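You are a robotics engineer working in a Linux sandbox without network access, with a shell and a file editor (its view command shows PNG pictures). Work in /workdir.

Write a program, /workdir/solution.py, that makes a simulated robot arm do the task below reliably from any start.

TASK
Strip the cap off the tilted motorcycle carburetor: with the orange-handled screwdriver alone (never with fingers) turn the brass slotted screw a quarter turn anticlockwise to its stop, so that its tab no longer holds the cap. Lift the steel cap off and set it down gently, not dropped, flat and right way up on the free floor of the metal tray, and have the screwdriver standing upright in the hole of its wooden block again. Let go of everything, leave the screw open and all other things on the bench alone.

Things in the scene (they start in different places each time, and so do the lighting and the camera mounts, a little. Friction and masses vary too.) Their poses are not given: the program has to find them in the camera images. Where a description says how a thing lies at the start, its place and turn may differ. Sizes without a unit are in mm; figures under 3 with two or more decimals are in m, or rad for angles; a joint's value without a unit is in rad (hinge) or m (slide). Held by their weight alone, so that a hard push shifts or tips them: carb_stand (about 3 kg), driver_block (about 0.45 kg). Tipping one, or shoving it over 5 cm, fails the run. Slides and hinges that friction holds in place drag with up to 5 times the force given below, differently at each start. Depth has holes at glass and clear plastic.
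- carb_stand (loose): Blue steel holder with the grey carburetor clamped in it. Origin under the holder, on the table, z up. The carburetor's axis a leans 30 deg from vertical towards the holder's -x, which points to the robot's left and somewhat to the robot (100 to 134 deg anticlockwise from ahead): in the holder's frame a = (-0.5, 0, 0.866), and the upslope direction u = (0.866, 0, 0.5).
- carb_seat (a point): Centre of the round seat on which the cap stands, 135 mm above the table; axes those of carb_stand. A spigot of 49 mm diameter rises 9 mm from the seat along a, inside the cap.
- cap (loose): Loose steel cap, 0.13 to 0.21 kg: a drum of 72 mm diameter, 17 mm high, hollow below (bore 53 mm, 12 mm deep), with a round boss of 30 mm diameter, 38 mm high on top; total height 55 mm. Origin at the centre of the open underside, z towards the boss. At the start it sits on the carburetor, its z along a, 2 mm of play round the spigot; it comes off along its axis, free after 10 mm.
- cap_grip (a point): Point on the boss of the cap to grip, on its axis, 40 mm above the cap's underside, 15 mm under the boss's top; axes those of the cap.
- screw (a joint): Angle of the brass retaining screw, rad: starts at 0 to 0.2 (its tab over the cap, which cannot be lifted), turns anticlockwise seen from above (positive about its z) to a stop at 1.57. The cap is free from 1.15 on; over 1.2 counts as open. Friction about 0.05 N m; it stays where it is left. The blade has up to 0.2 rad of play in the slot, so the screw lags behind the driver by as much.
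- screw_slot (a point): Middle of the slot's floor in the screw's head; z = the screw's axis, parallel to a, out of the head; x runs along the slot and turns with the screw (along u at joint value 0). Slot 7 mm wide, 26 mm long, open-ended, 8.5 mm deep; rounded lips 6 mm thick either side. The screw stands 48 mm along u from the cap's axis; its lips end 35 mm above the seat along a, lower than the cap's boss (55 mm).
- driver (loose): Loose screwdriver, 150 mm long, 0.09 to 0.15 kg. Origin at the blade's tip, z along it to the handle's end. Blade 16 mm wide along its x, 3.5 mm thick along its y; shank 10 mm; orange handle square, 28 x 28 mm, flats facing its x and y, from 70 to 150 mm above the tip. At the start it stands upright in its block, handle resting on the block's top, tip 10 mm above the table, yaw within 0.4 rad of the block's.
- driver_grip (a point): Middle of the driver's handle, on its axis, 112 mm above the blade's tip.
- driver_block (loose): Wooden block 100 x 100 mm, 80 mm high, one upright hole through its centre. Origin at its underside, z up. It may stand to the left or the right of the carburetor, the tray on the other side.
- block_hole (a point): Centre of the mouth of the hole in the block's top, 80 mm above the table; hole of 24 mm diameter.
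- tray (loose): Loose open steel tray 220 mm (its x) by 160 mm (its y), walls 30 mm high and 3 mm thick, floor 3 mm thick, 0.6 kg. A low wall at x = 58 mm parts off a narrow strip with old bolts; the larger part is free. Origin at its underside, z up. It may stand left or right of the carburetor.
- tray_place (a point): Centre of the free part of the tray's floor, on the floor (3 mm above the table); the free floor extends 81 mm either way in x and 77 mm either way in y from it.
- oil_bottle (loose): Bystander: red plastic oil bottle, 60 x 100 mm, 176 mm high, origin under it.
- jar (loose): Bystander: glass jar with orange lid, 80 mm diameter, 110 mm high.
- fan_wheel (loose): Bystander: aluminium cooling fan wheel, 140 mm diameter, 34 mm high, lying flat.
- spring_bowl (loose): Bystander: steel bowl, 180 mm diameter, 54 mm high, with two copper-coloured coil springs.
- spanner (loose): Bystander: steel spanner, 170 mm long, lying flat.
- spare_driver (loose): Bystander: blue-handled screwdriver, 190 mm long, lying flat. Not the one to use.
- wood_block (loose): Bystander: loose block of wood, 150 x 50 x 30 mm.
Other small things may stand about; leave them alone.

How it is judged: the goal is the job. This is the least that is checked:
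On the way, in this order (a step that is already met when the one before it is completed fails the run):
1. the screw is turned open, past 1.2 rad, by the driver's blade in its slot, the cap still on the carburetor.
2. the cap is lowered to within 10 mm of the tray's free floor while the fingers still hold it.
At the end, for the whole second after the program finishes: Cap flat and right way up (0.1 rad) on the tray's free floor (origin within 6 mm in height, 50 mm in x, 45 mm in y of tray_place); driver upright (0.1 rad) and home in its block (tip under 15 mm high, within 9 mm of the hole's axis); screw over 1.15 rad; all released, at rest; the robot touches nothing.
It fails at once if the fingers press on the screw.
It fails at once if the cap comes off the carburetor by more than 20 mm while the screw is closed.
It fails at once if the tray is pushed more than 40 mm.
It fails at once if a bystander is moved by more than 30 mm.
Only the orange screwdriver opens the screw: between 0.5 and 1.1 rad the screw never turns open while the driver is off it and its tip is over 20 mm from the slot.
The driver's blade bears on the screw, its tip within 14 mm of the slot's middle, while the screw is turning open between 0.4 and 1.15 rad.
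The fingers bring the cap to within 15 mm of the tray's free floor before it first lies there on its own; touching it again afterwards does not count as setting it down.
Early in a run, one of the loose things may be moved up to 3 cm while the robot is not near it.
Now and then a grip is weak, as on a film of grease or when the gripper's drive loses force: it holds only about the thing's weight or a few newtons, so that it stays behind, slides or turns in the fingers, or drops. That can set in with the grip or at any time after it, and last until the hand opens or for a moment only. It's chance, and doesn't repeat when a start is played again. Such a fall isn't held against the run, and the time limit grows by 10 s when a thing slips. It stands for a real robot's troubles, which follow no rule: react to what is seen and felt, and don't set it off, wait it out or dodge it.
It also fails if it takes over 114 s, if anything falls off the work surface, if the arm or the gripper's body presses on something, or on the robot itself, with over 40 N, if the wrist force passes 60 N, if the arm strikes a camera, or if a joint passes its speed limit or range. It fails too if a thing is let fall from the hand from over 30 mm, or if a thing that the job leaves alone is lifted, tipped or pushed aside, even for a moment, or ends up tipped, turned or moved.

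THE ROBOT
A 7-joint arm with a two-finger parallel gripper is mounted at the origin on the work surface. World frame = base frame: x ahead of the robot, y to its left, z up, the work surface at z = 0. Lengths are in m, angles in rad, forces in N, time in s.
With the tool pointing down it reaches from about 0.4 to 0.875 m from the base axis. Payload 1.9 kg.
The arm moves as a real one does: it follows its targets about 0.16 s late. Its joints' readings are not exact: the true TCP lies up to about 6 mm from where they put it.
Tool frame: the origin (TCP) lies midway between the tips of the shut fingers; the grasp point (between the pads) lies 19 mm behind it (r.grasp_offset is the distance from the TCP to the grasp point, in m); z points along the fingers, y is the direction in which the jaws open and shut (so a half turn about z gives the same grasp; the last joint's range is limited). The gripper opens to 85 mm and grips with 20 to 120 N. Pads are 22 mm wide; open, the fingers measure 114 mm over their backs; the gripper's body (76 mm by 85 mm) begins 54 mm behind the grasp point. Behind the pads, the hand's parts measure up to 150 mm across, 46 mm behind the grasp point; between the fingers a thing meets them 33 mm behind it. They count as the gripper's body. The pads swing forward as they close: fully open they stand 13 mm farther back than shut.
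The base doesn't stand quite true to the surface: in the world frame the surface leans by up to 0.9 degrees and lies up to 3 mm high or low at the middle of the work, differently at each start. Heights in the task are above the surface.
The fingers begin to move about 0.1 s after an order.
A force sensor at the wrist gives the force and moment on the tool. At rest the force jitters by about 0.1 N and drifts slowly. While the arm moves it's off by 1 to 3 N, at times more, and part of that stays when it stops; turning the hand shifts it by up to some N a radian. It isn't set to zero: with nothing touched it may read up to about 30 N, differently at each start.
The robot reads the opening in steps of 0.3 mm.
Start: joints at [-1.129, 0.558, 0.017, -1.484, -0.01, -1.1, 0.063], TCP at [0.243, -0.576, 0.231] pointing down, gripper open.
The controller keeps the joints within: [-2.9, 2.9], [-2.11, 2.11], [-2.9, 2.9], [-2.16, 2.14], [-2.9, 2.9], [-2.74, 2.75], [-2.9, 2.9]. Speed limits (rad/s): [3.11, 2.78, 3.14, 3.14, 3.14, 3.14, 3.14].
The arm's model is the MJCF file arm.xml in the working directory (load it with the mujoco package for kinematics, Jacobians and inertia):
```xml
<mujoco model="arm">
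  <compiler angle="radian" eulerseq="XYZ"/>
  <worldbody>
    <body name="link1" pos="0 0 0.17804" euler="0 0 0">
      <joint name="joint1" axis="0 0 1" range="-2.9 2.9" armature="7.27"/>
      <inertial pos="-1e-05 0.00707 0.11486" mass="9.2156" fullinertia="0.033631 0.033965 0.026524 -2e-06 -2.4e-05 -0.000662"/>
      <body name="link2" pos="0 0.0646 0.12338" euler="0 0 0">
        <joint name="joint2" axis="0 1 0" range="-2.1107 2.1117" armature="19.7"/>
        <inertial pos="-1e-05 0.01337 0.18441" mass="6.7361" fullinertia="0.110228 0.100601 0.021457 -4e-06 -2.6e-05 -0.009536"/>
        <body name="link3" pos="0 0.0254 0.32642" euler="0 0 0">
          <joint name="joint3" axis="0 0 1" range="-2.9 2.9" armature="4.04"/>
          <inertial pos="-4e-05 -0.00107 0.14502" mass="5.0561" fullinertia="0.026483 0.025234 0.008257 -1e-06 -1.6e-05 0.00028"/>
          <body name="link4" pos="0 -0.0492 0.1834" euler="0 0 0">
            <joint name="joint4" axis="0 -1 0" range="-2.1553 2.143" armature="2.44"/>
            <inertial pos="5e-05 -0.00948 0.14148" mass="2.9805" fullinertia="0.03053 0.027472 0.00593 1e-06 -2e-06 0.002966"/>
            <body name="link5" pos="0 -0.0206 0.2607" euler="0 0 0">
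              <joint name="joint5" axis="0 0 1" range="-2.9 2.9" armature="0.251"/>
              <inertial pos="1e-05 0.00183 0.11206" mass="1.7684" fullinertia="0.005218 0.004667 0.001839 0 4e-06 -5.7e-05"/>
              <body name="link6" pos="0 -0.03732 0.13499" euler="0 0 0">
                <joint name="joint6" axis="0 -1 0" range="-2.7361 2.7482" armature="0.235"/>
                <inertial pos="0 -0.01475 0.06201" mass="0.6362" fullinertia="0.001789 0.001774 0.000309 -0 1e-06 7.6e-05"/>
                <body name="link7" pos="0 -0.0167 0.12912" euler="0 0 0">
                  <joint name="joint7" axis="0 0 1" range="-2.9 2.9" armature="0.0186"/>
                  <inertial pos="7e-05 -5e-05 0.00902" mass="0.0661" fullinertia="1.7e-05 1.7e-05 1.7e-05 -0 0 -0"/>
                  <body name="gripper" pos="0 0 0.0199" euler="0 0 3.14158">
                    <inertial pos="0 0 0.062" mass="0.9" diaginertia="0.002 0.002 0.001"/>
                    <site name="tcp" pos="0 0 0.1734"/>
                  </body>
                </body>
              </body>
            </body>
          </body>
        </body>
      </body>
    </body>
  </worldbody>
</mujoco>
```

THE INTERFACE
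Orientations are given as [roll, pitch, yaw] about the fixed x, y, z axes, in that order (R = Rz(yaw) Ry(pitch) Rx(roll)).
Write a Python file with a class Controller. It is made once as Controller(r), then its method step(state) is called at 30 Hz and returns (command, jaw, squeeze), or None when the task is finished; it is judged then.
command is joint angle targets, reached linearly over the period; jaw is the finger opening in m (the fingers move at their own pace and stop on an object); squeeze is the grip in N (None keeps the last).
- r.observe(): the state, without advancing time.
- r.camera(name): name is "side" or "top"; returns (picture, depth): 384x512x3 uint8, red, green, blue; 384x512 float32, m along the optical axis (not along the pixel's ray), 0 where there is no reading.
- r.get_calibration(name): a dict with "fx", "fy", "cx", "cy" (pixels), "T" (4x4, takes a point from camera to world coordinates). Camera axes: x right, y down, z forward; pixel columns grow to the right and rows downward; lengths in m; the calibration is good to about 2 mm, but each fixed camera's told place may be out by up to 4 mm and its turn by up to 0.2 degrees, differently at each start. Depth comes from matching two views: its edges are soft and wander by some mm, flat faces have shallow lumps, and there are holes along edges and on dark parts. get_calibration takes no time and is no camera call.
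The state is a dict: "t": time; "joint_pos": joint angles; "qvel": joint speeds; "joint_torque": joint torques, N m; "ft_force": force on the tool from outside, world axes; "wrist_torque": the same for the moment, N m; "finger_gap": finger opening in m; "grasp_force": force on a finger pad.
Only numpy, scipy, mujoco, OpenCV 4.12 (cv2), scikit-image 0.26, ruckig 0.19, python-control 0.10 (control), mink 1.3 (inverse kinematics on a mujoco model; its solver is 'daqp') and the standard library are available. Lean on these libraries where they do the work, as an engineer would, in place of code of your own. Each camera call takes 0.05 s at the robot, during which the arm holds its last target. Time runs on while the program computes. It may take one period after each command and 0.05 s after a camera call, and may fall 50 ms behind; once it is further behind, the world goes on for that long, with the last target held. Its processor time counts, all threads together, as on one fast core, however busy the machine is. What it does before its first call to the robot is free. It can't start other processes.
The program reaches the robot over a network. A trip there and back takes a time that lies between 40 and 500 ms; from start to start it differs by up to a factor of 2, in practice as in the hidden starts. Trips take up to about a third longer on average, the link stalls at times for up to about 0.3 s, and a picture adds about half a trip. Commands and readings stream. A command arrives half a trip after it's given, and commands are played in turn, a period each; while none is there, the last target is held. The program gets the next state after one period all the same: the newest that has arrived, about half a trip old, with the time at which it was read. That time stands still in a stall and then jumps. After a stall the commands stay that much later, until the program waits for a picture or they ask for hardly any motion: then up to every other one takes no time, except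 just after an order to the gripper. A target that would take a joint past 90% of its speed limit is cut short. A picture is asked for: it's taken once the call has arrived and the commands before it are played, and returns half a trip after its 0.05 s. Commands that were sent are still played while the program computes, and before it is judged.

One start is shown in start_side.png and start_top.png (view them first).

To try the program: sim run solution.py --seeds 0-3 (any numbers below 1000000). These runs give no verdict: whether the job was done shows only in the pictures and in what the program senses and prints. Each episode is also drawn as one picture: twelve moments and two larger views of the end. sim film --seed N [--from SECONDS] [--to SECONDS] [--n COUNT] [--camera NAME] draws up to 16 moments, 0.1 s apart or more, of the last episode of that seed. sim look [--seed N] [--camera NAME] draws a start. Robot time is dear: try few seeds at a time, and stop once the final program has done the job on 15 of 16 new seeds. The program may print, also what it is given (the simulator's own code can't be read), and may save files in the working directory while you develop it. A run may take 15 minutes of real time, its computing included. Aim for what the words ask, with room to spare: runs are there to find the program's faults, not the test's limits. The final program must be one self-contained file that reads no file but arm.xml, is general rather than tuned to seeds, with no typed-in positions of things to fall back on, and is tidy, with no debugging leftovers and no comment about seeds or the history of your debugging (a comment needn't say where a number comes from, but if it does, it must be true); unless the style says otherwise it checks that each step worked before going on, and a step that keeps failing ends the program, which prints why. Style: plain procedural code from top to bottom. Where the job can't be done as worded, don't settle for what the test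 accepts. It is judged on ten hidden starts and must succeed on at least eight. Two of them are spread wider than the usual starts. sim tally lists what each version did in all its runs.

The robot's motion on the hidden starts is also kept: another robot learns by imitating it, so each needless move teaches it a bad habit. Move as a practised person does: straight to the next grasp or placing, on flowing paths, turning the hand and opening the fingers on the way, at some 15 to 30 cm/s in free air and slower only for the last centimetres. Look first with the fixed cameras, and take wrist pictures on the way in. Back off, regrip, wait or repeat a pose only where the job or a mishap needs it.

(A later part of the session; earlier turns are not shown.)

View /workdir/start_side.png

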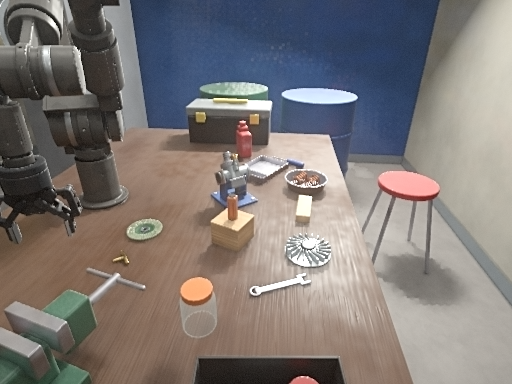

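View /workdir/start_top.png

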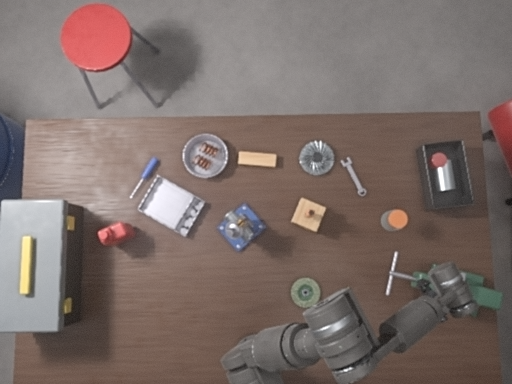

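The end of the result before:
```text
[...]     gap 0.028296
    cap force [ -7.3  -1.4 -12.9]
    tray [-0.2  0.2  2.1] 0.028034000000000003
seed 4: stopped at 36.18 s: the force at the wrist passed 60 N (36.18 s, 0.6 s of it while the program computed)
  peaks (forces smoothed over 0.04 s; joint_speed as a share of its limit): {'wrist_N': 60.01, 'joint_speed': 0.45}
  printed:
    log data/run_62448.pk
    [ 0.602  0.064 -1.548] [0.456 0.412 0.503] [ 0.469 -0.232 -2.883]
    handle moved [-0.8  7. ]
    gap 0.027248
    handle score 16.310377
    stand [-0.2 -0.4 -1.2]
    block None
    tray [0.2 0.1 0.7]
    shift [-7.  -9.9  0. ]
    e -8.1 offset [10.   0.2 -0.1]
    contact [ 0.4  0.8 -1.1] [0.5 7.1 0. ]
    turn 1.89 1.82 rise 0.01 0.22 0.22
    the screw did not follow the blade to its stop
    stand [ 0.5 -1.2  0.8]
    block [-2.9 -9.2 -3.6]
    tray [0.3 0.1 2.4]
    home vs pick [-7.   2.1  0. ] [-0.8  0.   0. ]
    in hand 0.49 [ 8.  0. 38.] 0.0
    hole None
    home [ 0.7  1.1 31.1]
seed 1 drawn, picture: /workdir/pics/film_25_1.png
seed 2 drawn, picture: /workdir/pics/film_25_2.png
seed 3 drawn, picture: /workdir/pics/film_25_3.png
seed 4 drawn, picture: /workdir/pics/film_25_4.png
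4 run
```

```bash
cd /workdir; python pics.py 22257 40619 46842 62448; python plot2.py 22257 insert_blade/press,turn_screw pics/p1.png;  python plot2.py 40619 insert_blade/press,turn_screw pics/p2.png; python plot2.py 62448 insert_blade/press,turn_screw pics/p3.png; python t5.py 22257 40619 46842 62448; mv pics/z0.png pics/z1.png;  python pics.py 22257 40619 46842 62448
```

View /workdir/pics/z0.png

View /workdir/pics/z1.png

View /workdir/pics/p1.png

View /workdir/pics/p2.png

View /workdir/pics/p3.png

```text
Traceback (most recent call last):
  File "/workdir/t5.py", line 5, in <module>
    L=setup(name); slot,a,al=slot_pose(); row=[]
                             ~~~~~~~~~^^
  File "/workdir/work.py", line 538, in slot_pose
    return seat + SCREW_FROM_CAP * upslope + SLOT_FLOOR * axis, axis, turn(axis, scene.screw) @ upslope
                                                                                 ^^^^^^^^^^^
AttributeError: 'types.SimpleNamespace' object has no attribute 'screw'
```

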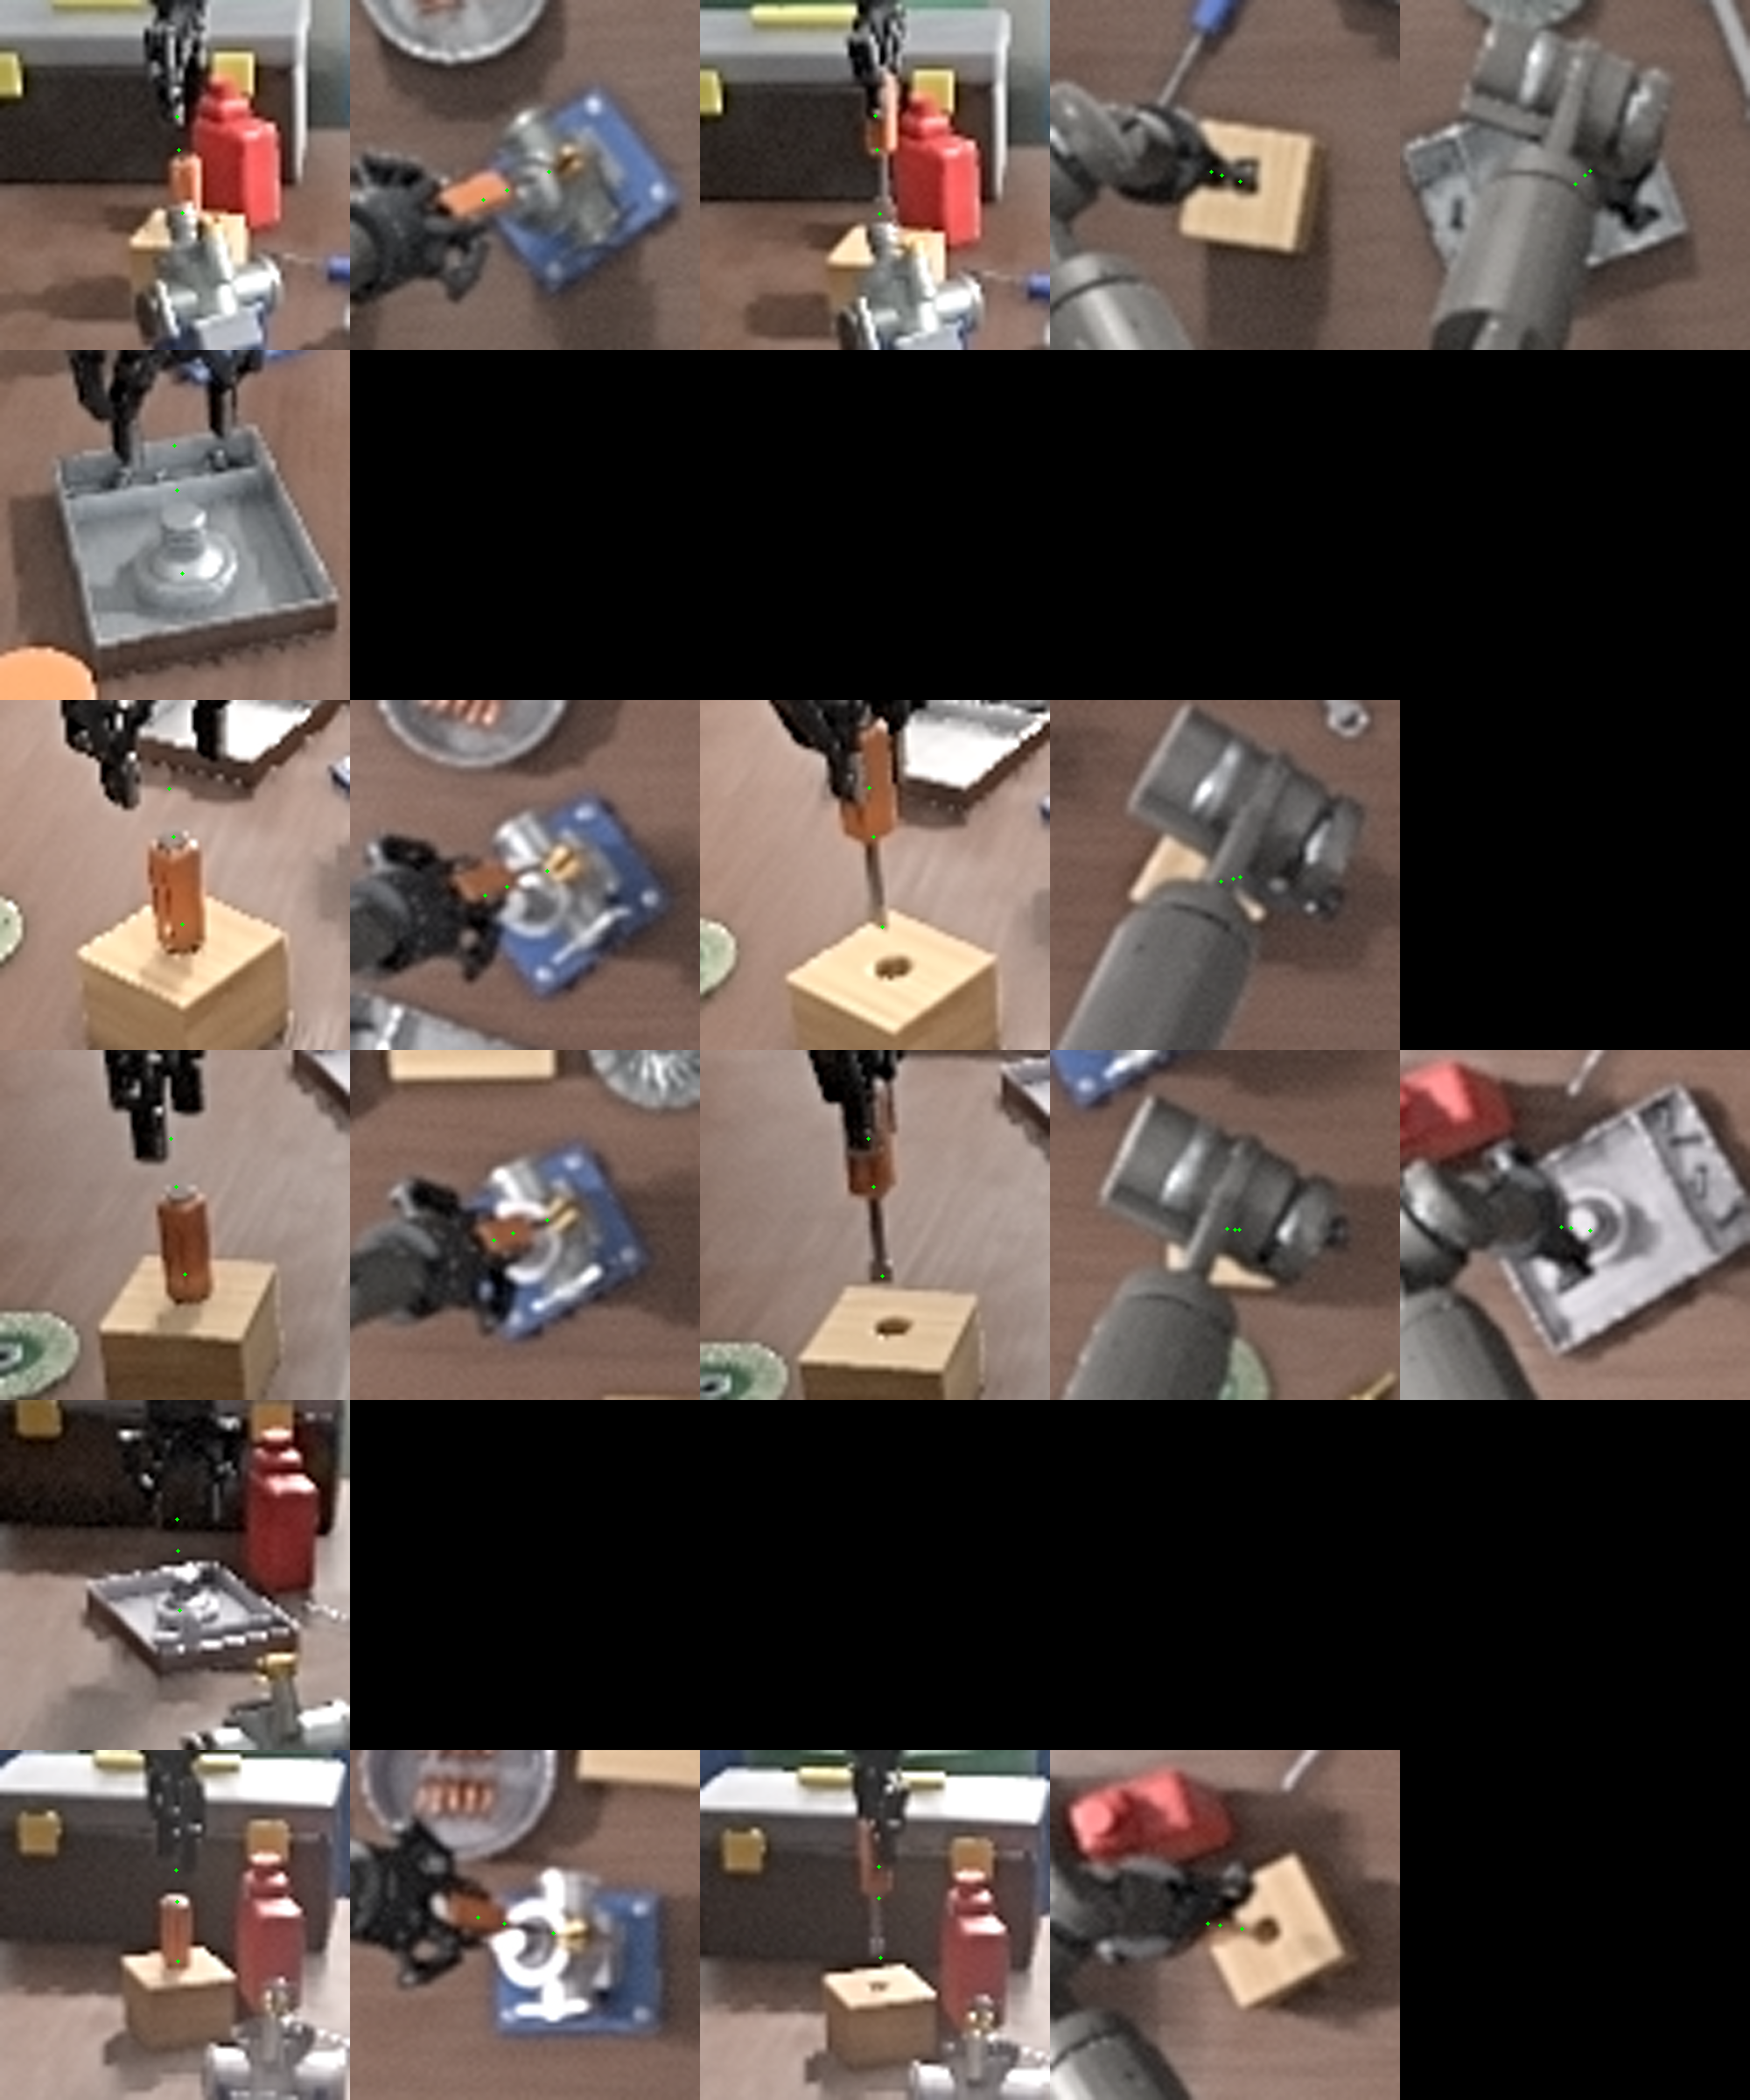

